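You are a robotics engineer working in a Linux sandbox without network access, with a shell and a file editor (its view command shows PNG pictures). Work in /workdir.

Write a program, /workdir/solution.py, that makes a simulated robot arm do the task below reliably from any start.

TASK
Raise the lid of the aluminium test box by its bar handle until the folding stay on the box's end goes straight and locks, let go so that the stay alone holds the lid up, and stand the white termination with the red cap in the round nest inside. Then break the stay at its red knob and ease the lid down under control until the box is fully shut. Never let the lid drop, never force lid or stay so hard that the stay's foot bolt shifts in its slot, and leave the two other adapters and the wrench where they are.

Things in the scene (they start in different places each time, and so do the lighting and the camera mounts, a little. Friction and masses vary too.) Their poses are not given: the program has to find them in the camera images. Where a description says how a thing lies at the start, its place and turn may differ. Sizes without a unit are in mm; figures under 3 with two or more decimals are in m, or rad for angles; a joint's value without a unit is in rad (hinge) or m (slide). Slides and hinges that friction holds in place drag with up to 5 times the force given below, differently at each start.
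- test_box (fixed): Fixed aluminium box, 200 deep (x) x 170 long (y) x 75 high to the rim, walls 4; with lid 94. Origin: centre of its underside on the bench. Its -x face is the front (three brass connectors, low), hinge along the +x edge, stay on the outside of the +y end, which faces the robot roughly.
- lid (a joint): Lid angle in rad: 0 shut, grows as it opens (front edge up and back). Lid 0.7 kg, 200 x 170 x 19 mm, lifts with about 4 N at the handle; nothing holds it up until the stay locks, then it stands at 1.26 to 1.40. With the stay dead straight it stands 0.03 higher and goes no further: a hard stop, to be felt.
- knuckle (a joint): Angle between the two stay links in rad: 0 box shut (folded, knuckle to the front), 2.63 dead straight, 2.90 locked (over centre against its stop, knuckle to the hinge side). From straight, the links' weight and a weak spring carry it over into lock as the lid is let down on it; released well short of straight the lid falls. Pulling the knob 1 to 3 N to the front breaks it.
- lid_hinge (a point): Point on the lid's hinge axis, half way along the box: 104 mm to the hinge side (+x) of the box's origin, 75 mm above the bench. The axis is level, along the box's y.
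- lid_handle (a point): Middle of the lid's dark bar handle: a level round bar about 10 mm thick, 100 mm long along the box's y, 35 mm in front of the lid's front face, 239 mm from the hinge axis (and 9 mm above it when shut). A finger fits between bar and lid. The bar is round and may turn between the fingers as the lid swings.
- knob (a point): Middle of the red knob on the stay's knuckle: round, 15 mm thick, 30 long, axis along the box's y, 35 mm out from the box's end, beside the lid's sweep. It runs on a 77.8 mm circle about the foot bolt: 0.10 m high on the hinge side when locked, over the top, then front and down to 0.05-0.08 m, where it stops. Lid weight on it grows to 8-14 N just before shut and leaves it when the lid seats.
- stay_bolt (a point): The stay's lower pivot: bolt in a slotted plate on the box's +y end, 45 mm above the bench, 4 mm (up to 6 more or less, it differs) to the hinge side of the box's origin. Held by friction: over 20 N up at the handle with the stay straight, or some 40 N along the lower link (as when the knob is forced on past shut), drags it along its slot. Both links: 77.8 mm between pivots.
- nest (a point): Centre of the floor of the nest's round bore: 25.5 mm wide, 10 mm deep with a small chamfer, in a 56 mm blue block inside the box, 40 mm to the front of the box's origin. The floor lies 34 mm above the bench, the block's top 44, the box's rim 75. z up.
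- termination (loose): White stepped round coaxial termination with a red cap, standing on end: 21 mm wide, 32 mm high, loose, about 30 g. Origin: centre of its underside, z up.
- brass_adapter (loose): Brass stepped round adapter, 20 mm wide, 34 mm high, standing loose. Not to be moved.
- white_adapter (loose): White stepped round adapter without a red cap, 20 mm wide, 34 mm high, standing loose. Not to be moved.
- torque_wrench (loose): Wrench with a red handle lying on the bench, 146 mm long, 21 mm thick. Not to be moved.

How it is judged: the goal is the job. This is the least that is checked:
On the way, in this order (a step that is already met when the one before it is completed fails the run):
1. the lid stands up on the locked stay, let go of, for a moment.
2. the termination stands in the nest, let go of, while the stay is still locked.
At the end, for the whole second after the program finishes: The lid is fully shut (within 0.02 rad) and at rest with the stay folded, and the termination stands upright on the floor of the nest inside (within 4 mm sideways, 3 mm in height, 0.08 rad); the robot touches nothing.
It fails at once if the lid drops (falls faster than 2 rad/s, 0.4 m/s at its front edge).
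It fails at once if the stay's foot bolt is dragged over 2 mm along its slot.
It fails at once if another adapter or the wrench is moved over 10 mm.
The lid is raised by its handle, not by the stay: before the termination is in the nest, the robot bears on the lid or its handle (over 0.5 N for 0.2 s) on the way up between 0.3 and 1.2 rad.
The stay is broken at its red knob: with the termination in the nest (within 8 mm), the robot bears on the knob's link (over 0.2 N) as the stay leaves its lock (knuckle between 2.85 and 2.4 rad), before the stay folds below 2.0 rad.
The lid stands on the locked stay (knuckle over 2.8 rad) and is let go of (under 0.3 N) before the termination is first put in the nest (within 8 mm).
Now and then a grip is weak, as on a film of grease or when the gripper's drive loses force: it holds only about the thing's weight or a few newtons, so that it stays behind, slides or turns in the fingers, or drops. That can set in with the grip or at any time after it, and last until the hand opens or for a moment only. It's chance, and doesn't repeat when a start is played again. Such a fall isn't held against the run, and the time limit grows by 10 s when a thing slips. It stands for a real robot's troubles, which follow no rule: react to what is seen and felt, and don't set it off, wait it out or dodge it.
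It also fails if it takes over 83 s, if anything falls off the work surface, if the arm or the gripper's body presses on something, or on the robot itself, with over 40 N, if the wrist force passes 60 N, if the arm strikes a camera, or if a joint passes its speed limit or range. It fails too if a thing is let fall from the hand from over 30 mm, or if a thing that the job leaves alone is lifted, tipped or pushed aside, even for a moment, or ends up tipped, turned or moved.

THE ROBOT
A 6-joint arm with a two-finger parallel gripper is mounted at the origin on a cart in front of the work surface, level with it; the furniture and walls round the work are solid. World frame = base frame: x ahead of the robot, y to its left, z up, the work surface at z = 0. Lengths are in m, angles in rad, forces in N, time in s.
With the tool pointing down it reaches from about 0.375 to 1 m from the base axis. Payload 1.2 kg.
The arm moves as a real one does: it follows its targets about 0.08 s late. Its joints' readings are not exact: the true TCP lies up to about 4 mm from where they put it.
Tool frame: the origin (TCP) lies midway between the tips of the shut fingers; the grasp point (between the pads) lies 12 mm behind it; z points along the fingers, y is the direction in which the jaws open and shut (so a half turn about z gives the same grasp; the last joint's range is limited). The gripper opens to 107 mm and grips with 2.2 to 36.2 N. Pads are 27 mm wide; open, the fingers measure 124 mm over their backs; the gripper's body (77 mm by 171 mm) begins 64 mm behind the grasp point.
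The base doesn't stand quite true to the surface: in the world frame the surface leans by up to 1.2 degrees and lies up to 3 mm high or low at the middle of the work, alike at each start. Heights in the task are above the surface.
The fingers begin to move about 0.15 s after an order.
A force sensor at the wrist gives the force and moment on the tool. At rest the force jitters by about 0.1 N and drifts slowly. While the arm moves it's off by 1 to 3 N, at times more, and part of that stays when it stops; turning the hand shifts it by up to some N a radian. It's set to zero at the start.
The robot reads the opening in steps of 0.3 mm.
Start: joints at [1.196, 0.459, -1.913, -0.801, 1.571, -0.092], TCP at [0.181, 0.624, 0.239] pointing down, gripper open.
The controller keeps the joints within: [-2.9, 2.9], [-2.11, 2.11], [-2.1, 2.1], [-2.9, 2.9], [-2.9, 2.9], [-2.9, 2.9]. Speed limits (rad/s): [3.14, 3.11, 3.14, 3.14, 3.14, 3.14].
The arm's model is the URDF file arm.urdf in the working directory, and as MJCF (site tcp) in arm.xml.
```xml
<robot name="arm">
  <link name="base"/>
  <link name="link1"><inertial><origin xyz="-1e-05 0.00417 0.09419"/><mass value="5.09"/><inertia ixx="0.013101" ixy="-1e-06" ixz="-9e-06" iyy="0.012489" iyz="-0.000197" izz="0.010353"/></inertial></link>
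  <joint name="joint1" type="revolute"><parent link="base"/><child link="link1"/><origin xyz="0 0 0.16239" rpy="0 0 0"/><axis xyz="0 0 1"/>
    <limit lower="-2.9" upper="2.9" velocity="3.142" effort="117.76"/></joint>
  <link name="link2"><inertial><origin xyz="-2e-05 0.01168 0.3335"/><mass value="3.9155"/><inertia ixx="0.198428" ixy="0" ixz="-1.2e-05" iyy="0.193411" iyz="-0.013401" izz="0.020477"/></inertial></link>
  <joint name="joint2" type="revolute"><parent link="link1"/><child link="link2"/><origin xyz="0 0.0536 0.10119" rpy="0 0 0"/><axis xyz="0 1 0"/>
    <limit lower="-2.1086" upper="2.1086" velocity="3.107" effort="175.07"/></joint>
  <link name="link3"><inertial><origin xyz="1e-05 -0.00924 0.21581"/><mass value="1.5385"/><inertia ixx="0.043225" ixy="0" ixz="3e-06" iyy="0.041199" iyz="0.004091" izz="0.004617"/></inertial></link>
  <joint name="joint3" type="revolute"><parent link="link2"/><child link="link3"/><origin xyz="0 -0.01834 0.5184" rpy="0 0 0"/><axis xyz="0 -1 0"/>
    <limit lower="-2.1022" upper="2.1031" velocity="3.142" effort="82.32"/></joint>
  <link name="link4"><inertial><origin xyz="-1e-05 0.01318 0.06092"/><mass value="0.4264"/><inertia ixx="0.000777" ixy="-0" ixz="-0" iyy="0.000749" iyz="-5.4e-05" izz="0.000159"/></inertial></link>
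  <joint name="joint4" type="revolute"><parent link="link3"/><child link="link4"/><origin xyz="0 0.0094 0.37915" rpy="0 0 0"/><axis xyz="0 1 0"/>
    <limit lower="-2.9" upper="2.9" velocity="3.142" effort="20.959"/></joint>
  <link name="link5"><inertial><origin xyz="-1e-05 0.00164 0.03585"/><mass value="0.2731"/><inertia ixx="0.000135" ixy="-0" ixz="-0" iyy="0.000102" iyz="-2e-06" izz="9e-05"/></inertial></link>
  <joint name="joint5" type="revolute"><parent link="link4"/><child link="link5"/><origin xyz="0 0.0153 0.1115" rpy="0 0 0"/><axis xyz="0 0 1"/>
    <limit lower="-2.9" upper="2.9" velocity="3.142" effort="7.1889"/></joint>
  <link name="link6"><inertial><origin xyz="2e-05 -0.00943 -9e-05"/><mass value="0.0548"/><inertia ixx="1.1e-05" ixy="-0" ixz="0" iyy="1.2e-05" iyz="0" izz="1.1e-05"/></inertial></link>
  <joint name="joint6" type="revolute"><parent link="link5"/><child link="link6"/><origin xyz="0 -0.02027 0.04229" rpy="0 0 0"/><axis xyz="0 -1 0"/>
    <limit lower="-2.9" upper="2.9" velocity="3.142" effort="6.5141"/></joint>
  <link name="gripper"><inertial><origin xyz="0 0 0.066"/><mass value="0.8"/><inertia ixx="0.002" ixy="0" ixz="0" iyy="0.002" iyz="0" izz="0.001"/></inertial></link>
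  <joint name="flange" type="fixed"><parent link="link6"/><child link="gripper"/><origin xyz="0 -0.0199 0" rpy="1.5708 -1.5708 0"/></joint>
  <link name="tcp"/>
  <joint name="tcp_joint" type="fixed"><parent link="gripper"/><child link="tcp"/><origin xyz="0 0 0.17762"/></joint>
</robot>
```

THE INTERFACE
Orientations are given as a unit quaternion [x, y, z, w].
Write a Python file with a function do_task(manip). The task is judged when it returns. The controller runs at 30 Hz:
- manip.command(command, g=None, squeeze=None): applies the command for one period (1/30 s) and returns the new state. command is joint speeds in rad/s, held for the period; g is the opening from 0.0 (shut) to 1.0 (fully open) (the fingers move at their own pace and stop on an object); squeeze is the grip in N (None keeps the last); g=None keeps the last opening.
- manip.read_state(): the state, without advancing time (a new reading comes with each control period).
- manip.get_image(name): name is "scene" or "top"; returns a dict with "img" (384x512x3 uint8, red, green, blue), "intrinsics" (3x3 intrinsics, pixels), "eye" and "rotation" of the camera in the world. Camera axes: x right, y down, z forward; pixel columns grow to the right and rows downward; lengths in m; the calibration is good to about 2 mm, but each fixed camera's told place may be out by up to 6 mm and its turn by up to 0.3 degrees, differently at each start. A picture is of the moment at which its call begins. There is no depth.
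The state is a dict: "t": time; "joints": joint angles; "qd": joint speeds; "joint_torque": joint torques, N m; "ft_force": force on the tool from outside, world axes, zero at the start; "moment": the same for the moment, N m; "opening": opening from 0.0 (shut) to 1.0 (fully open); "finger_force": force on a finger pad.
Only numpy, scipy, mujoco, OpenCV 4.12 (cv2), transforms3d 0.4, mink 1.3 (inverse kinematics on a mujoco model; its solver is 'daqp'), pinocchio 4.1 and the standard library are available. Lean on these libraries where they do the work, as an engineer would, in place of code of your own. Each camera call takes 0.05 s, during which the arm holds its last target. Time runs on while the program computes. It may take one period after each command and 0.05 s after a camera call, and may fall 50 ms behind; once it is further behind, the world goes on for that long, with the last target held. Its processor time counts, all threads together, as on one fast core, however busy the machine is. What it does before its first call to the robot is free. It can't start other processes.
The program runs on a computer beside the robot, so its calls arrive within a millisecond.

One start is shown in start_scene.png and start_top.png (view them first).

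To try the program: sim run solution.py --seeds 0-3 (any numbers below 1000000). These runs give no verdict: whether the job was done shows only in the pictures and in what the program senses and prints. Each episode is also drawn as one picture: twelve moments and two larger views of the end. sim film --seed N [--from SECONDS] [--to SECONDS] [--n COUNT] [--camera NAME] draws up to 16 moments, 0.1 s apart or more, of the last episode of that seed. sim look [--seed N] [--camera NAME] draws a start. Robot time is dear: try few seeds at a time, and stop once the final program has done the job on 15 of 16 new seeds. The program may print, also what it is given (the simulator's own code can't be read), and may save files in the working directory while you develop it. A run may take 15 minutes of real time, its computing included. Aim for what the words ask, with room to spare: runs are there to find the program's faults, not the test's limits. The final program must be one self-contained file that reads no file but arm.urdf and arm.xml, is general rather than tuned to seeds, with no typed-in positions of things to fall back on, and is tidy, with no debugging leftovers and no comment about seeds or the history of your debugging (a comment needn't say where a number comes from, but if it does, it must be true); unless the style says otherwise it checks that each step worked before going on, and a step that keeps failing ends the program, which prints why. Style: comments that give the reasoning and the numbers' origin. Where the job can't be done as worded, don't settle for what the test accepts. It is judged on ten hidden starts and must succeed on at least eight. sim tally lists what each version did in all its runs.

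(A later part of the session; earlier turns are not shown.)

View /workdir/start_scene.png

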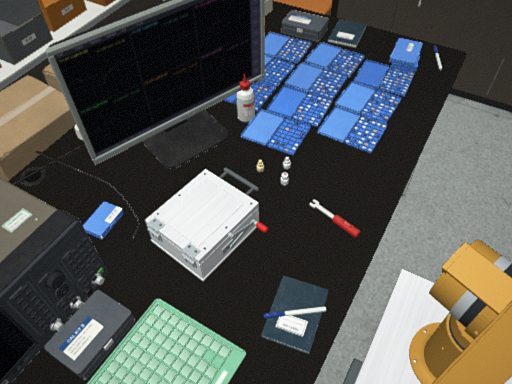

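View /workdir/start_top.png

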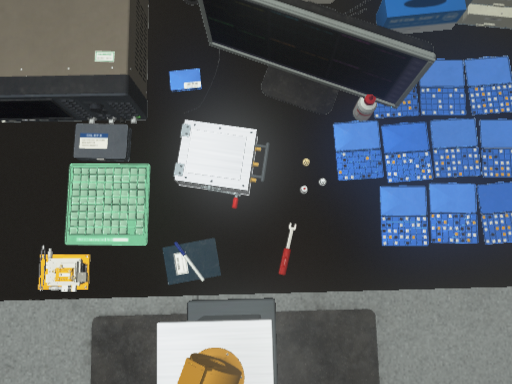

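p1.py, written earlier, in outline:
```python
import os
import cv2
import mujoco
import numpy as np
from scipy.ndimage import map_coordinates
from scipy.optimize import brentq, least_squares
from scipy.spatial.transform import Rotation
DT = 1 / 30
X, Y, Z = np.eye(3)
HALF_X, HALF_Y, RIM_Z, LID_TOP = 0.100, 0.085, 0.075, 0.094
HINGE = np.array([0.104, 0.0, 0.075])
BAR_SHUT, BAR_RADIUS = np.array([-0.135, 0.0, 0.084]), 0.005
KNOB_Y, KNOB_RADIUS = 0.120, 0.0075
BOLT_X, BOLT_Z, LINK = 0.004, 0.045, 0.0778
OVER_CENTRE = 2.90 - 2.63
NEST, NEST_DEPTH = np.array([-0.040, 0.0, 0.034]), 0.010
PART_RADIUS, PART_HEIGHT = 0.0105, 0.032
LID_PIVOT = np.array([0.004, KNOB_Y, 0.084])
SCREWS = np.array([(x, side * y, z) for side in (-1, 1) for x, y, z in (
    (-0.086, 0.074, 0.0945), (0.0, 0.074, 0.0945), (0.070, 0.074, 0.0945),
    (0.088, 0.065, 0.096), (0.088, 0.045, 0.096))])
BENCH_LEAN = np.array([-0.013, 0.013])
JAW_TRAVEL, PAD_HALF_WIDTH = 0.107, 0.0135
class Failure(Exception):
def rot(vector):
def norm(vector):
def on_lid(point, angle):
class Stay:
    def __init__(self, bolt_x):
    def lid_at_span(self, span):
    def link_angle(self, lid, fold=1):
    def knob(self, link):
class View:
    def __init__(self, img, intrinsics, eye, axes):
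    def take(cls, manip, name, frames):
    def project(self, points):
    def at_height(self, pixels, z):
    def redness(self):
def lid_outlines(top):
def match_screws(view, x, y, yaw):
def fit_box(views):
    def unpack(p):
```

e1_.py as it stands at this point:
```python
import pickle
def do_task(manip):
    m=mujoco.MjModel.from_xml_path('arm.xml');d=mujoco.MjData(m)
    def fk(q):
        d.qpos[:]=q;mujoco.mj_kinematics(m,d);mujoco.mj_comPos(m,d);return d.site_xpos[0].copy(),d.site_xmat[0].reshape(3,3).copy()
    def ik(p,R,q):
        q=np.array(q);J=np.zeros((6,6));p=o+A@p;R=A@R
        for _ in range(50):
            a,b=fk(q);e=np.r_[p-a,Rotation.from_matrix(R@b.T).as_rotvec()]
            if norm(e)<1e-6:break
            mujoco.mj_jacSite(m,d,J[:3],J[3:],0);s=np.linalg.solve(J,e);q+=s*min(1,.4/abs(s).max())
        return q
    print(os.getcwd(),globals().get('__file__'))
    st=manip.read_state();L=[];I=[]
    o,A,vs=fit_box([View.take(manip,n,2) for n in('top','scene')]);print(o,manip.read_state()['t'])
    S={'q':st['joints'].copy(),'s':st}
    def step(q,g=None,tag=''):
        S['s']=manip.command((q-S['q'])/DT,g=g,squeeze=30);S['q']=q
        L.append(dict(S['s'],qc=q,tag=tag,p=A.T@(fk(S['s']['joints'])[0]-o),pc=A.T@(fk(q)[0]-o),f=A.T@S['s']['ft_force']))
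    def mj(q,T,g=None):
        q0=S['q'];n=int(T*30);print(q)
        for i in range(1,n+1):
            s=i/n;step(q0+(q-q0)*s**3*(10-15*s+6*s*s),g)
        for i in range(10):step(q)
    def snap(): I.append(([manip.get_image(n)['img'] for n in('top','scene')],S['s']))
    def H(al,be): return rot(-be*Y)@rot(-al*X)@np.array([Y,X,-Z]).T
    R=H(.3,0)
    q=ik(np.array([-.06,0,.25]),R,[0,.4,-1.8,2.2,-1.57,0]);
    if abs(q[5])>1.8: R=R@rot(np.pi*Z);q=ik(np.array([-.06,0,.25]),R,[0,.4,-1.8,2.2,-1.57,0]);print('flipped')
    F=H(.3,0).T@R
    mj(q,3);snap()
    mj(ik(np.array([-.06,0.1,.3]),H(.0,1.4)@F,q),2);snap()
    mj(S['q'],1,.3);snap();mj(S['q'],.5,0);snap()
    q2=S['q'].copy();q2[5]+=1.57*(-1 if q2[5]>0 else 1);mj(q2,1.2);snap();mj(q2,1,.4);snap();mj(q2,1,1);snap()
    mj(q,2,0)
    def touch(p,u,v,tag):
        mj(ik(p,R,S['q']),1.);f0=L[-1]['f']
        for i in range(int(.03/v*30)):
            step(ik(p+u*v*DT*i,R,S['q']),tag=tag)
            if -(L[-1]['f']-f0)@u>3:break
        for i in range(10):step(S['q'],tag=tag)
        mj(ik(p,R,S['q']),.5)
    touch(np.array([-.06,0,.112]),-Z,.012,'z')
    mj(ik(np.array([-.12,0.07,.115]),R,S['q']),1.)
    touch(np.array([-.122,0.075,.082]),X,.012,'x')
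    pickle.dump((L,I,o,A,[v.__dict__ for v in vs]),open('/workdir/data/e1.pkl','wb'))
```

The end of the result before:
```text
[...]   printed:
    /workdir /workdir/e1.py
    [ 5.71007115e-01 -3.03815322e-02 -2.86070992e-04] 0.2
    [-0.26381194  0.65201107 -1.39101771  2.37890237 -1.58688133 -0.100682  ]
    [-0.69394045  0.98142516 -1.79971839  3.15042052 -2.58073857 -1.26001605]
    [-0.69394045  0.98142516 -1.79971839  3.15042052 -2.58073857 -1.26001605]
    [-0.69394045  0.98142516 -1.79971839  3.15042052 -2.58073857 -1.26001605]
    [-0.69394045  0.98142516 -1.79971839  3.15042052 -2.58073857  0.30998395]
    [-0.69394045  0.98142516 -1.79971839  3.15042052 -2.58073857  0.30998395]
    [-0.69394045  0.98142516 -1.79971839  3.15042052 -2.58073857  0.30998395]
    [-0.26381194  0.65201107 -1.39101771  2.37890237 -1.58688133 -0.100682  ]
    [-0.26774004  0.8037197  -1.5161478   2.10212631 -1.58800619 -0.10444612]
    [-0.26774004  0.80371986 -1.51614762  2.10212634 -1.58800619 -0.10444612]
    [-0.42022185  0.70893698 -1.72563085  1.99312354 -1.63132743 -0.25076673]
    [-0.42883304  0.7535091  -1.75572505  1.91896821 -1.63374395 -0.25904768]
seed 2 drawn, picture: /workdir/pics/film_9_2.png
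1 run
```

```bash
cd /workdir; cat > v3.py <<'E'
import pickle,cv2,numpy as np
L,I,o,A,vs=pickle.load(open('data/e1.pkl','rb'))
f=lambda a,k:cv2.resize(a,None,fx=k,fy=k,interpolation=cv2.INTER_CUBIC)
cv2.imwrite('pics/A.png',np.vstack([np.hstack([f(x,2) for x in I[k][0]]) for k in (0,5)])[...,::-1])
np.set_printoptions(precision=3,suppress=True,linewidth=170)
for l in L[:330:8]: print(round(l['t'],2),l['joints']-l['qc'],l['f'],round(l['opening'],3),l['finger_force'])
for l in L[-30:]: print(round(l['t'],2),l['p'],l['f'])
E
ls data; python v3.py
```

View /workdir/pics/film_9_2.png

```text
s0.pkl
s1.pkl
s2.pkl
s3.pkl
s4.pkl
s5.pkl
s6.pkl
s7.pkl
Traceback (most recent call last):
  File "/workdir/v3.py", line 2, in <module>
    L,I,o,A,vs=pickle.load(open('data/e1.pkl','rb'))
                           ~~~~^^^^^^^^^^^^^^^^^^^^
FileNotFoundError: [Errno 2] No such file or directory: 'data/e1.pkl'
```

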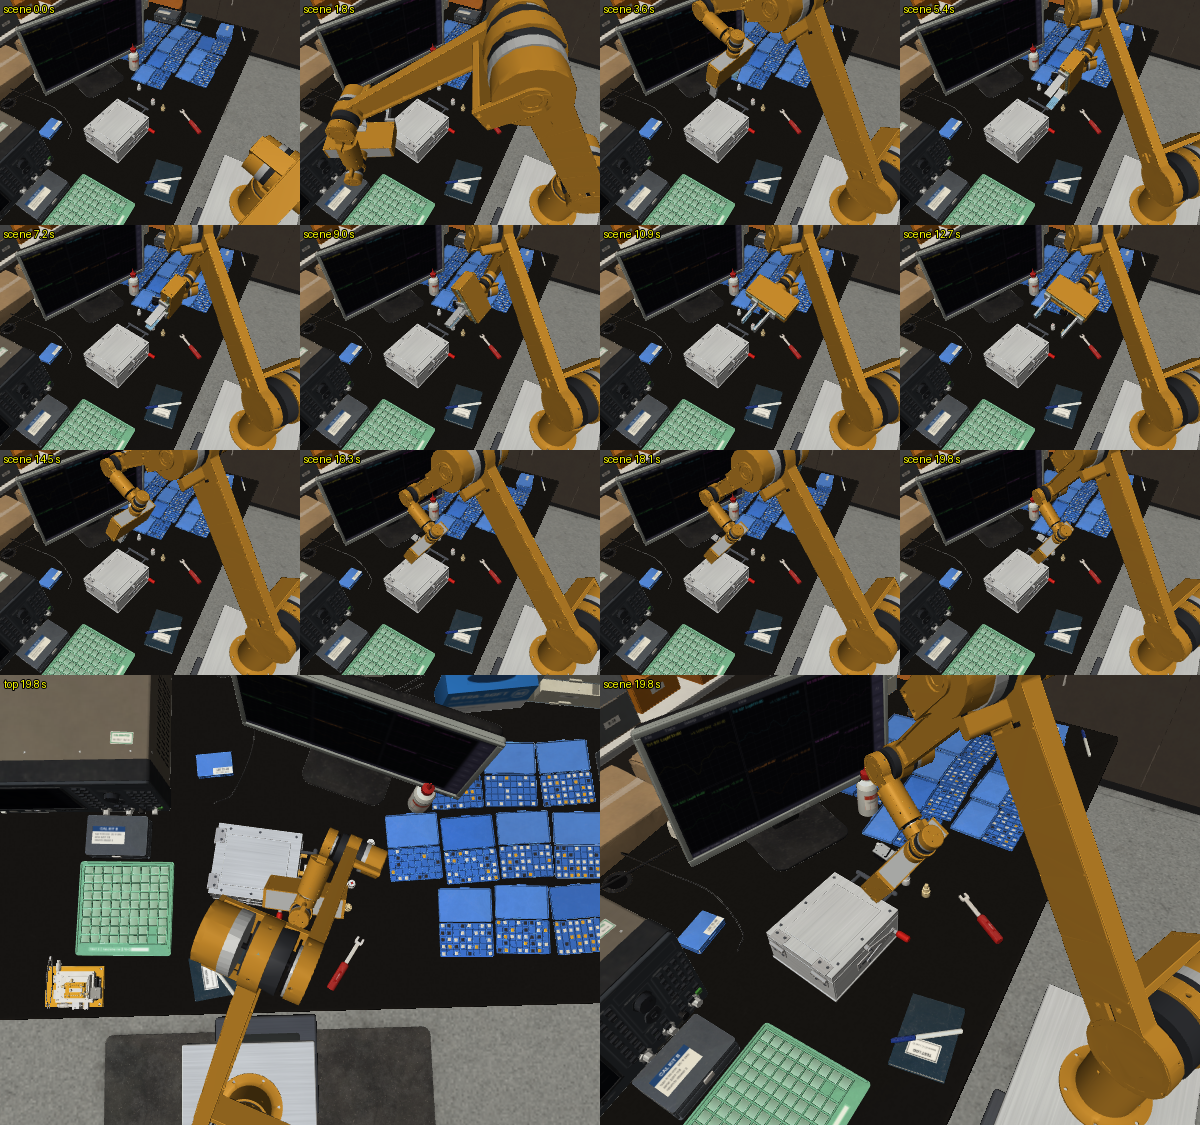

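```bash
cd /workdir; python - <<'E'
s=open('e1_.py').read()
s=s.replace("np.array([-.06,0.1,.3]),H(.0,1.4)","np.array([.04,0.1,.22]),H(.0,1.15)").replace("        return q\n","        assert (abs(q)<[2.85,2.05,2.08,2.85,2.85,2.85]).all(),q\n        return q\n").replace(";print(q)","")
s=s.replace("H(.0,1.15)","H(.12,1.15)")
open('e1_.py','w').write(s)
E
cat p1.py e1_.py > e1.py; sim run e1.py --seeds 2; python v3.py
```

```text
seed 2: ran (25.2 s)
  peaks (forces smoothed over 0.04 s; joint_speed as a share of its limit): {'wrist_N': 9.12, 'joint_speed': 0.76}
  printed:
    /workdir /workdir/e1.py
    [ 5.71007115e-01 -3.03815322e-02 -2.86070992e-04] 0.2
seed 2 drawn, picture: /workdir/pics/film_10_2.png
1 run
0.23 [ 0. -0. -0. -0.  0. -0.] [-0.02   0.088 -0.131] 1.001 0.0
0.5 [ 0.007 -0.002 -0.002 -0.013  0.013  0.   ] [-0.06   0.471 -0.058] 1.001 0.0
0.77 [ 0.021 -0.004 -0.007 -0.044  0.043  0.   ] [-0.773  0.23  -0.475] 1.001 0.0
1.03 [ 0.038 -0.006 -0.013 -0.079  0.078  0.001] [0.851 0.5   0.887] 1.001 0.0
1.3 [ 0.051 -0.008 -0.018 -0.11   0.108  0.001] [-1.575 -0.61  -0.697] 1.001 0.0
1.57 [ 0.059 -0.009 -0.021 -0.128  0.126  0.001] [2.255 1.38  0.075] 1.001 0.0
1.83 [ 0.059 -0.009 -0.021 -0.131  0.129  0.001] [ 1.698 -1.503 -0.922] 1.001 0.0
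2.1 [ 0.053 -0.008 -0.019 -0.118  0.116  0.001] [ 1.603 -0.589 -1.507] 1.001 0.0
2.37 [ 0.039 -0.006 -0.014 -0.091  0.089  0.001] [ 1.71   1.773 -0.274] 1.001 0.0
2.63 [ 0.023 -0.004 -0.009 -0.056  0.055  0.   ] [0.287 1.14  0.047] 1.001 0.0
2.9 [ 0.008 -0.002 -0.003 -0.023  0.022  0.   ] [ 1.746  1.883 -0.336] 1.001 0.0
3.17 [ 0.    -0.001  0.    -0.002  0.002  0.   ] [1.414 0.636 0.084] 1.001 0.0
3.43 [ 0.    -0.     0.    -0.001 -0.     0.   ] [ 1.324  0.763 -0.001] 1.001 0.0
3.8 [ 0.001 -0.001  0.002 -0.001  0.004  0.001] [1.493 0.75  0.503] 1.001 0.0
4.07 [ 0.006 -0.007  0.009 -0.003  0.026  0.01 ] [ 0.986 -0.406 -0.493] 1.001 0.0
4.33 [ 0.012 -0.013  0.017 -0.006  0.051  0.019] [ 1.535 -0.037 -0.031] 1.001 0.0
4.6 [ 0.014 -0.016  0.022 -0.007  0.066  0.025] [0.98  0.656 0.978] 1.001 0.0
4.87 [ 0.013 -0.014  0.02  -0.007  0.062  0.023] [0.814 0.805 0.449] 1.001 0.0
5.13 [ 0.008 -0.009  0.014 -0.005  0.042  0.016] [-0.241  1.153  0.136] 1.001 0.0
5.4 [ 0.003 -0.002  0.005 -0.002  0.016  0.006] [0.853 1.368 0.558] 1.001 0.0
5.67 [ 0.     0.     0.001 -0.001  0.     0.   ] [0.106 0.861 0.496] 1.001 0.0
5.93 [ 0.     0.     0.    -0.001 -0.    -0.   ] [0.24  0.956 0.734] 1.001 0.0
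6.3 [ 0.     0.     0.    -0.001 -0.    -0.   ] [0.275 0.764 0.531] 0.906 0.0
6.57 [ 0.     0.     0.    -0.001 -0.    -0.   ] [0.366 1.05  0.671] 0.396 0.0
6.83 [ 0.     0.     0.    -0.001 -0.    -0.   ] [0.288 1.028 0.796] 0.301 0.0
7.1 [ 0.     0.     0.    -0.001 -0.    -0.   ] [0.253 1.082 0.648] 0.301 0.0
7.37 [ 0.     0.     0.    -0.001 -0.    -0.   ] [0.251 1.005 0.774] 0.301 0.0
7.73 [ 0.     0.     0.    -0.001 -0.    -0.   ] [0.233 0.852 0.741] 0.206 0.0
8.0 [ 0.     0.     0.    -0.001 -0.    -0.   ] [0.2   0.727 0.68 ] 0.005 0.0
8.27 [ 0.     0.     0.    -0.001 -0.    -0.   ] [0.471 1.    0.75 ] 0.005 0.0
8.63 [ 0.     0.     0.    -0.001 -0.    -0.033] [-0.007  0.674  0.425] 0.005 0.0
8.9 [ 0.     0.     0.    -0.001 -0.    -0.133] [0.63  0.467 0.871] 0.005 0.0
9.17 [ 0.     0.     0.    -0.001 -0.    -0.154] [-1.2   -0.501 -0.747] 0.005 0.0
9.43 [ 0.     0.     0.    -0.001 -0.    -0.07 ] [ 0.787 -0.983  0.312] 0.005 0.0
9.7 [ 0.     0.     0.    -0.001 -0.    -0.001] [-0.389 -0.103 -0.366] 0.005 0.0
9.97 [-0.     0.     0.    -0.001 -0.    -0.   ] [-0.38   0.064 -0.387] 0.005 0.0
10.33 [-0.    -0.     0.    -0.001 -0.    -0.   ] [-0.275  0.108 -0.386] 0.156 0.0
10.6 [-0.    -0.     0.    -0.001 -0.    -0.   ] [-0.345  0.187 -0.334] 0.399 0.0
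10.87 [-0.    -0.     0.    -0.001 -0.    -0.   ] [-0.341  0.063 -0.592] 0.399 0.0
11.13 [-0.    -0.     0.    -0.001 -0.    -0.   ] [-0.448 -0.122 -0.509] 0.399 0.0
11.4 [-0.    -0.     0.    -0.001 -0.     0.   ] [-0.281 -0.183 -0.49 ] 0.399 0.0
11.77 [-0.    -0.     0.    -0.001 -0.    -0.   ] [-0.265  0.149 -0.401] 0.552 0.0
22.93 [-0.11   0.075  0.082] [-4.852  1.813  0.348]
22.97 [-0.11   0.075  0.082] [-4.841  1.814  0.43 ]
23.0 [-0.11   0.075  0.082] [-4.859  1.98   0.538]
23.03 [-0.11   0.075  0.082] [-4.816  1.726  0.329]
23.07 [-0.11   0.075  0.082] [-4.66   1.886  0.369]
23.1 [-0.11   0.075  0.082] [-4.597  1.768  0.352]
23.13 [-0.11   0.075  0.082] [-4.73   1.989  0.401]
23.17 [-0.11   0.075  0.082] [-4.653  1.71   0.34 ]
23.2 [-0.11   0.075  0.082] [-2.912  1.712  0.123]
23.23 [-0.11   0.075  0.082] [-1.064  1.799 -0.624]
23.27 [-0.11   0.075  0.082] [ 1.447  0.588 -0.011]
23.3 [-0.111  0.075  0.082] [1.635 1.092 0.075]
23.33 [-0.112  0.075  0.082] [1.831 0.799 0.304]
23.37 [-0.113  0.075  0.082] [1.983 0.949 0.7  ]
23.4 [-0.115  0.075  0.082] [2.132 0.962 0.159]
23.43 [-0.117  0.075  0.083] [1.408 0.643 0.221]
23.47 [-0.119  0.075  0.083] [1.202 0.948 0.299]
23.5 [-0.12   0.075  0.083] [0.953 1.159 0.623]
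23.53 [-0.121  0.075  0.082] [1.1   0.703 0.055]
23.57 [-0.122  0.075  0.082] [0.894 0.675 0.271]
23.6 [-0.122  0.075  0.082] [1.197 1.09  0.292]
23.63 [-0.122  0.075  0.082] [1.199 1.04  0.227]
23.67 [-0.122  0.075  0.082] [1.424 1.098 0.16 ]
23.7 [-0.122  0.075  0.082] [1.397 1.02  0.355]
23.73 [-0.122  0.075  0.082] [1.647 0.842 0.176]
23.77 [-0.122  0.075  0.082] [1.561 1.102 0.254]
23.8 [-0.122  0.075  0.082] [1.527 0.823 0.246]
23.83 [-0.122  0.075  0.082] [1.435 0.899 0.165]
23.87 [-0.122  0.075  0.082] [1.366 0.996 0.149]
23.9 [-0.122  0.075  0.082] [1.396 1.194 0.215]
```

```bash
cd /workdir; cat > v4.py <<'E'
import pickle,cv2,numpy as np,mujoco
from p1 import *
L,I,o,A,vs=pickle.load(open('data/e1.pkl','rb'))
np.set_printoptions(precision=2,suppress=True,linewidth=170)
for tag in 'zx':
    for l in [l for l in L if l['tag']==tag][-28:]: print(tag,round(l['t'],2),l['pc']*1e3,l['p']*1e3,l['f'],round(l['opening'],3),l['finger_force'])
m=mujoco.MjModel.from_xml_path('arm.xml');d=mujoco.MjData(m)
rows=[]
for k,j in((1,1),(3,1),(5,1),(6,1),(1,0),(3,0),(5,0),(6,0)):
    v=View(**vs[j]);d.qpos[:]=I[k][1]['joints'];mujoco.mj_kinematics(m,d)
    p=A.T@(d.site_xpos[0]-o);R=A.T@d.site_xmat[0].reshape(3,3)
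    c=v.project(p-R[:,2]*.05).astype(int);h=40;K=6
    im=cv2.resize(I[k][0][j][c[1]-h:c[1]+h,c[0]-h:c[0]+h],None,fx=K,fy=K,interpolation=cv2.INTER_CUBIC)
    w=I[k][1]['opening']*.0535
    for P in [(a*.0135,b*w,0) for a in(-1,1) for b in(-1,1)]+[(a*.0385,b*.0855,-.076) for a in(-1,1) for b in(-1,1)]:
        cv2.circle(im,tuple(((v.project(p+R@P)-c+h+.5)*K).astype(int)),2,(255,0,255),-1)
    rows.append(im)
cv2.imwrite('pics/B.png',np.vstack([np.hstack(rows[:4]),np.hstack(rows[4:])])[...,::-1])
E
python v4.py
```

View /workdir/pics/A.png

View /workdir/pics/B.png

```text
z 17.17 [-60.    0.  105.6] [-60.06  -0.36 106.52] [1.21 1.46 0.18] 0.005 0.0
z 17.2 [-60.    0.  105.2] [-60.08  -0.37 106.09] [ 1.32  1.07 -0.01] 0.005 0.0
z 17.23 [-60.    0.  104.8] [-60.08  -0.36 105.68] [ 1.62  0.89 -0.01] 0.005 0.0
z 17.27 [-60.    0.  104.4] [-60.06  -0.35 105.26] [1.41 0.88 0.03] 0.005 0.0
z 17.3 [-60.   0. 104.] [-60.07  -0.35 104.85] [1.43 1.09 0.2 ] 0.005 0.0
z 17.33 [-60.    0.  103.6] [-60.06  -0.34 104.44] [1.63 1.11 0.05] 0.005 0.0
z 17.37 [-60.    0.  103.2] [-60.05  -0.34 104.04] [1.84 1.   0.18] 0.005 0.0
z 17.4 [-60.    0.  102.8] [-60.05  -0.35 103.63] [1.49 1.12 0.09] 0.005 0.0
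z 17.43 [-60.    0.  102.4] [-60.06  -0.34 103.22] [1.28 1.07 0.02] 0.005 0.0
z 17.47 [-60.   0. 102.] [-60.06  -0.33 102.83] [ 1.13  1.22 -0.31] 0.005 0.0
z 17.5 [-60.    0.  101.6] [-60.06  -0.34 102.44] [ 1.29  0.75 -0.22] 0.005 0.0
z 17.53 [-60.    0.  101.2] [-60.05  -0.33 102.02] [ 1.49  0.83 -0.02] 0.005 0.0
z 17.57 [-60.    0.  100.8] [-60.04  -0.35 101.62] [1.46 0.75 0.05] 0.005 0.0
z 17.6 [-60.    0.  100.4] [-60.06  -0.33 101.22] [1.32 0.63 0.31] 0.005 0.0
z 17.63 [-60.   0. 100.] [-60.06  -0.33 100.81] [1.08 0.96 0.24] 0.005 0.0
z 17.67 [-60.    0.   99.6] [-60.05  -0.35 100.42] [ 1.21  1.12 -0.07] 0.005 0.0
z 17.7 [-60.    0.   99.2] [-60.06  -0.32 100.  ] [1.19 0.86 0.35] 0.005 0.3898753058977533
z 17.73 [-60.    0.   98.8] [-60.05  -0.32  99.82] [1.05 0.4  6.72] 0.005 3.327295254521232
z 17.77 [-60.    0.   98.8] [-60.06  -0.31  99.76] [ 1.22 -0.07  8.76] 0.005 4.421106682989162
z 17.8 [-60.    0.   98.8] [-60.05  -0.32  99.76] [1.12 0.28 9.15] 0.005 4.501215645764496
z 17.83 [-60.    0.   98.8] [-60.06  -0.32  99.75] [1.33 0.45 9.12] 0.005 4.528776420730436
z 17.87 [-60.    0.   98.8] [-60.06  -0.35  99.76] [1.47 0.26 9.21] 0.005 4.543962083091486
z 17.9 [-60.    0.   98.8] [-60.05  -0.33  99.76] [1.34 0.76 9.22] 0.005 4.5506748941983055
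z 17.93 [-60.    0.   98.8] [-60.06  -0.34  99.75] [1.25 0.67 9.37] 0.005 4.553657288714588
z 17.97 [-60.    0.   98.8] [-60.05  -0.32  99.75] [1.18 0.35 9.08] 0.005 4.554338987549222
z 18.0 [-60.    0.   98.8] [-60.05  -0.32  99.75] [1.2  0.48 9.23] 0.005 4.5544362507111735
z 18.03 [-60.    0.   98.8] [-60.03  -0.33  99.76] [1.21 0.64 9.28] 0.005 4.554508554709802
z 18.07 [-60.    0.   98.8] [-60.05  -0.33  99.77] [1.15 0.59 9.21] 0.005 4.554419593951522
x 22.17 [-115.2   75.    82. ] [-116.08   74.69   81.91] [1.02 1.06 0.29] 0.005 0.0
x 22.2 [-114.8   75.    82. ] [-115.68   74.68   81.94] [1.22 1.13 0.29] 0.005 0.0
x 22.23 [-114.4   75.    82. ] [-115.27   74.66   81.94] [1.04 0.89 0.05] 0.005 0.0
x 22.27 [-114.   75.   82.] [-114.87   74.67   81.97] [1.14 0.98 0.05] 0.005 0.0
x 22.3 [-113.6   75.    82. ] [-114.45   74.68   81.97] [1.38 0.79 0.17] 0.005 0.0
x 22.33 [-113.2   75.    82. ] [-114.06   74.67   82.01] [1.24 0.8  0.26] 0.005 0.0
x 22.37 [-112.8   75.    82. ] [-113.65   74.67   81.99] [1.16 0.69 0.15] 0.005 0.0
x 22.4 [-112.4   75.    82. ] [-113.26   74.69   81.99] [1.04 0.99 0.33] 0.005 0.0
x 22.43 [-112.   75.   82.] [-112.86   74.66   81.99] [1.08 1.03 0.15] 0.005 0.0
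x 22.47 [-111.6   75.    82. ] [-112.46   74.66   82.01] [ 1.13  0.87 -0.18] 0.005 0.0
x 22.5 [-111.2   75.    82. ] [-112.06   74.67   82.01] [ 0.99  1.15 -0.12] 0.005 0.0
x 22.53 [-110.8   75.    82. ] [-111.64   74.66   82.  ] [ 0.96  0.91 -0.08] 0.005 0.0
x 22.57 [-110.4   75.    82. ] [-111.26   74.67   82.01] [ 1.08  0.88 -0.05] 0.005 0.0
x 22.6 [-110.   75.   82.] [-110.87   74.67   82.01] [ 0.8   0.9  -0.06] 0.005 0.0
x 22.63 [-109.6   75.    82. ] [-110.46   74.66   82.02] [1.24 1.01 0.19] 0.005 0.0
x 22.67 [-109.2   75.    82. ] [-110.07   74.66   82.  ] [1.24 1.05 0.01] 0.005 0.0
x 22.7 [-108.8   75.    82. ] [-109.81   74.66   82.  ] [-0.34  0.92  0.61] 0.005 0.7630595672526397
x 22.73 [-108.4   75.    82. ] [-109.81   74.66   82.02] [-1.84  1.5   0.99] 0.005 1.5718387509696186
x 22.77 [-108.4   75.    82. ] [-109.78   74.67   82.04] [-3.75  1.74  0.59] 0.005 2.3690392775461078
x 22.8 [-108.4   75.    82. ] [-109.77   74.67   82.04] [-4.78  1.92  0.44] 0.005 2.878853646107018
x 22.83 [-108.4   75.    82. ] [-109.77   74.68   82.04] [-4.68  2.14  0.12] 0.005 2.951748389750719
x 22.87 [-108.4   75.    82. ] [-109.78   74.64   82.06] [-4.76  1.7   0.42] 0.005 2.9706387128680944
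x 22.9 [-108.4   75.    82. ] [-109.79   74.65   82.05] [-4.78  1.97  0.42] 0.005 2.9744576336815953
x 22.93 [-108.4   75.    82. ] [-109.79   74.67   82.03] [-4.85  1.81  0.35] 0.005 2.977615725249052
x 22.97 [-108.4   75.    82. ] [-109.77   74.66   82.04] [-4.84  1.81  0.43] 0.005 2.978494707494974
x 23.0 [-108.4   75.    82. ] [-109.78   74.67   82.05] [-4.86  1.98  0.54] 0.005 2.978013250976801
x 23.03 [-108.4   75.    82. ] [-109.78   74.69   82.04] [-4.82  1.73  0.33] 0.005 2.9788138763979077
x 23.07 [-108.4   75.    82. ] [-109.78   74.66   82.05] [-4.66  1.89  0.37] 0.005 2.980846124701202
```

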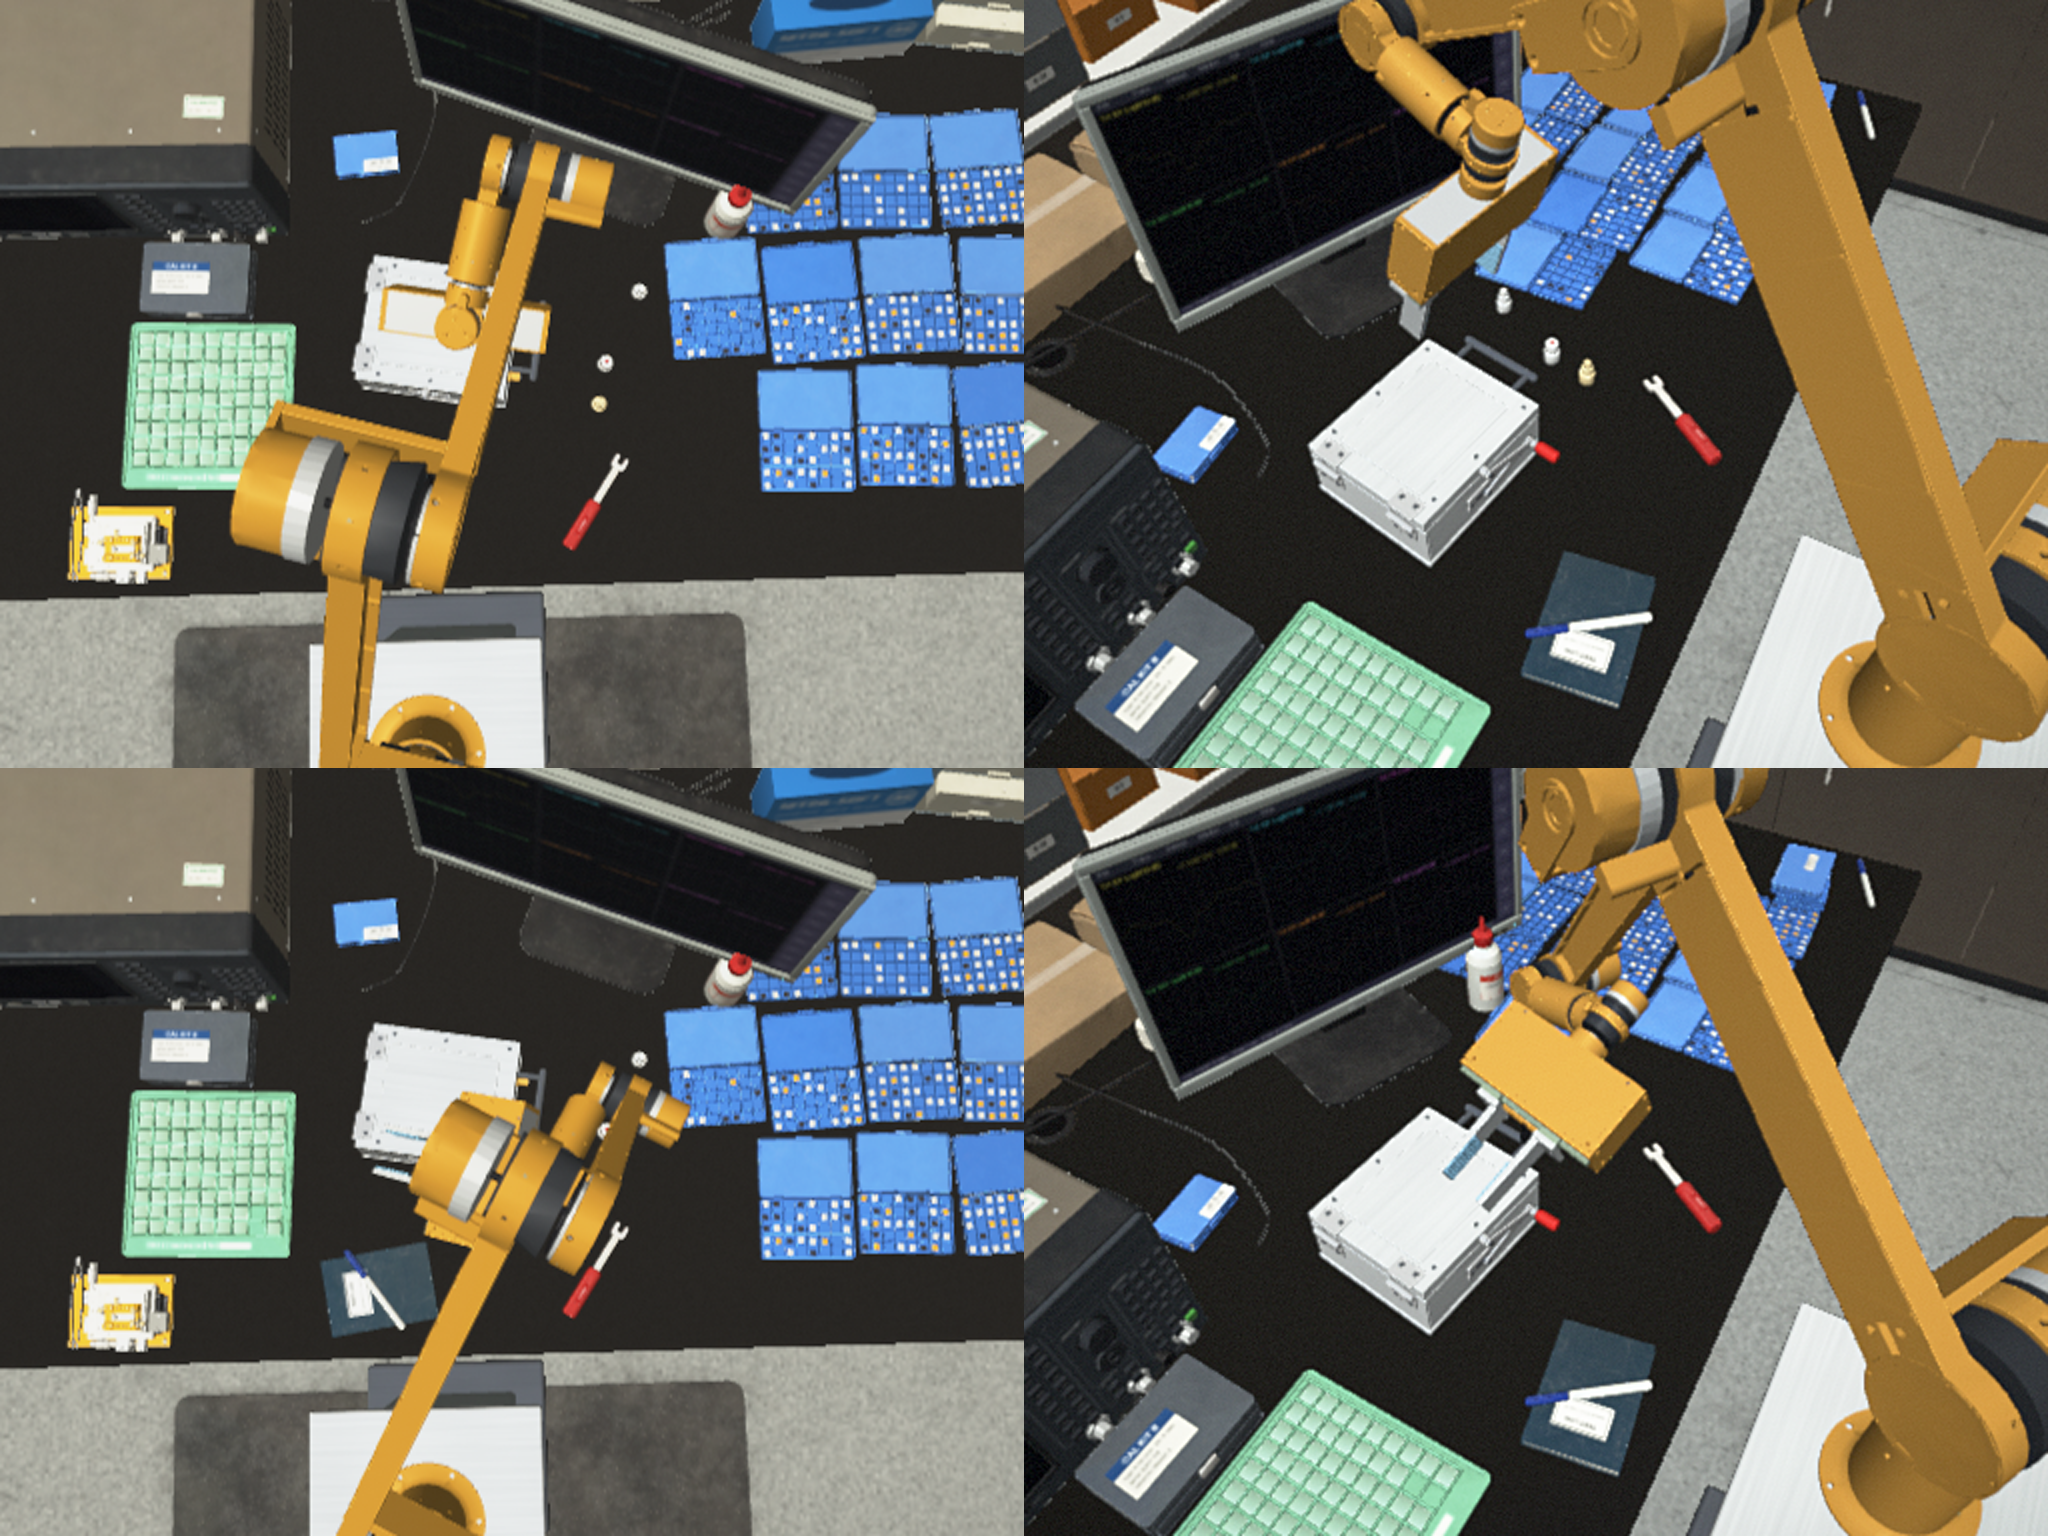

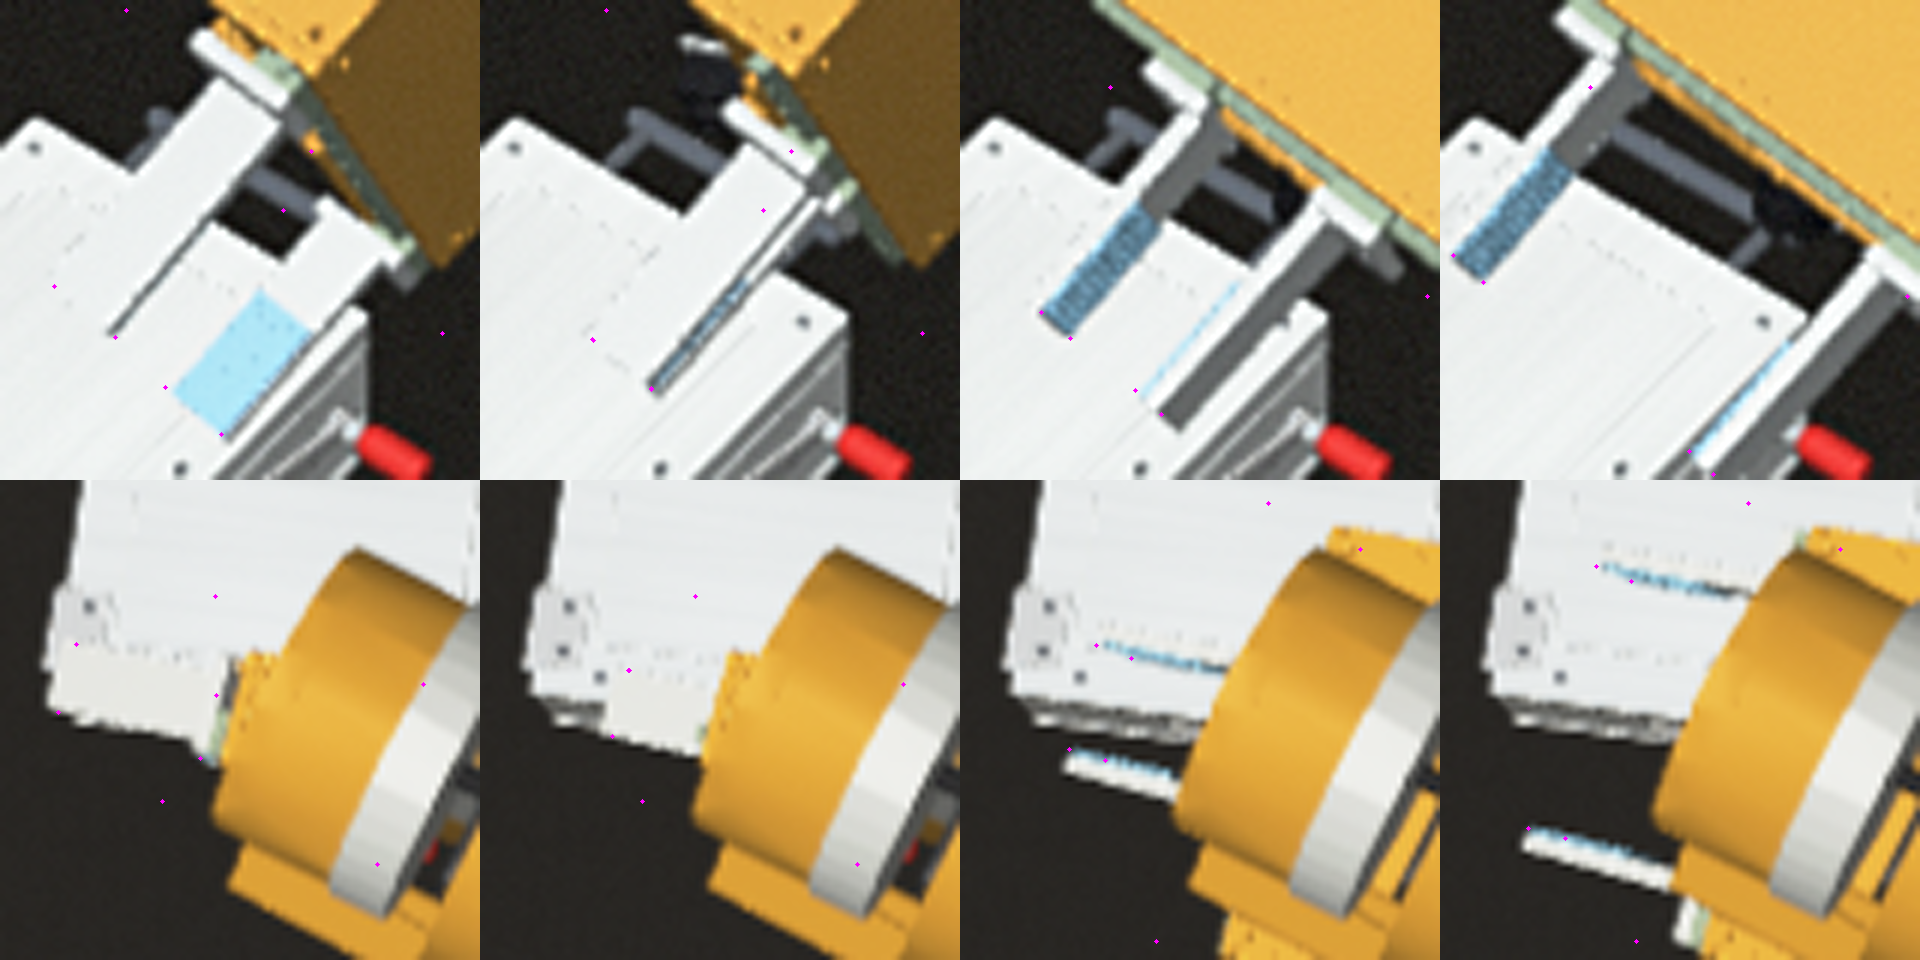

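```bash
cd /workdir; cat > t3.py <<'E'
from p1 import *
import pickle,time
print(mujoco.__version__)
class M:
    def __init__(s,i): s.d=pickle.load(open(f'data/s{i}.pkl','rb'));s.k=0
    def get_image(s,n): s.k+=1;return s.d[n][s.k%3]
if __name__=='__main__':
  np.set_printoptions(precision=1,suppress=True,linewidth=170)
  ims=[];mon=[]
  for i in range(8):
    m=M(i);t=time.time();o,A,vs=fit_box([View.take(m,n,3) for n in('top','scene')]);t=time.time()-t
    top,sc=vs
    r=top.redness()*(cv2.blur(top.img.min(2),(5,5))>150);P=top.at_height(np.stack(np.meshgrid(np.arange(512),np.arange(384)),-1),.032)
    r*=(P[...,0]<-.13)&(P[...,0]>-.36)&(abs(P[...,1])<.2)
    def cen(r,u):
        k=np.arange(-2,3);w=np.clip(r[u[1]-2:u[1]+3,u[0]-2:u[0]+3]-8,0,None);return u+np.array([w.sum(0)@k,w.sum(1)@k])/w.sum(),w.sum()
    u,s0=cen(top.redness(),np.array(np.unravel_index(r.argmax(),r.shape)[::-1]));p=top.at_height(u,.032)
    u2,s1=cen(sc.redness(),np.round(sc.project(p)).astype(int));print(i,round(t,2),p*1e3,(sc.at_height(u2,.032)-p)*1e3,r.max(),s0,s1)
    p=sc.at_height(u2,.032);d=p-sc.eye;d/=norm(d);a=np.cross(d,Z);a/=norm(a);b=np.cross(a,d);print('   elev',np.degrees(np.arcsin(-d[2])))
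    g=np.stack(np.meshgrid(np.arange(-20,20,.1),np.arange(15,-45,-.1)),-1)/1e3
    if i not in(0,4,7): ims.append(cv2.remap(sc.img,sc.project(p+g@np.array([a,b])).astype(np.float32),None,cv2.INTER_LANCZOS4))
    g=np.stack(np.meshgrid(np.linspace(-.15,1.15,300),np.linspace(.45,.05,150)),-1)
    W=np.array([.912,-.012,0])+g@np.array([[-.198,-.51,0],Z]);mon.append(cv2.remap(sc.img,sc.project((W-o)@A).astype(np.float32),None,cv2.INTER_LINEAR))
  cv2.imwrite('pics/C.png',np.clip(np.vstack([np.hstack(ims+[np.mean(ims,0)]),np.hstack(mon)]),0,255).astype(np.uint8)[...,::-1])
E
python t3.py
```

View /workdir/pics/C.png

```text
3.10.0
0 0.19 [-182.8  -19.7   32. ] [0.9 0.4 0. ] 119.33333 240.66666 214.66667
   elev 49.62964822947346
1 0.26 [-217.4  175.    32. ] [-0.3 -1.2  0. ] 134.0 181.66667 244.99998
   elev 45.99519916038131
2 0.18 [-232.6    6.3   32. ] [-0.2 -0.4  0. ] 126.00001 223.66669 209.00002
   elev 47.56429075115277
3 0.18 [-209.2  158.5   32. ] [-0.6 -0.8  0. ] 128.66667 205.66667 147.66666
   elev 48.80221935523239
4 0.19 [-158.2  -83.    32. ] [ 0.1 -0.2  0. ] 81.0 205.33331 180.0
   elev 48.43927232254909
5 0.17 [-273.1  -99.7   32. ] [-1.5 -0.4  0. ] 74.66667 215.33334 138.33331
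   elev 44.10172717516325
6 0.16 [-301.9  -78.6   32. ] [ 0.5  0.3 -0. ] 105.666664 256.66666 201.0
   elev 45.87103508438704
7 0.16 [-220.8  -34.2   32. ] [0.2 0.7 0. ] 79.66666 211.0 117.66666
   elev 44.84793070745741
```

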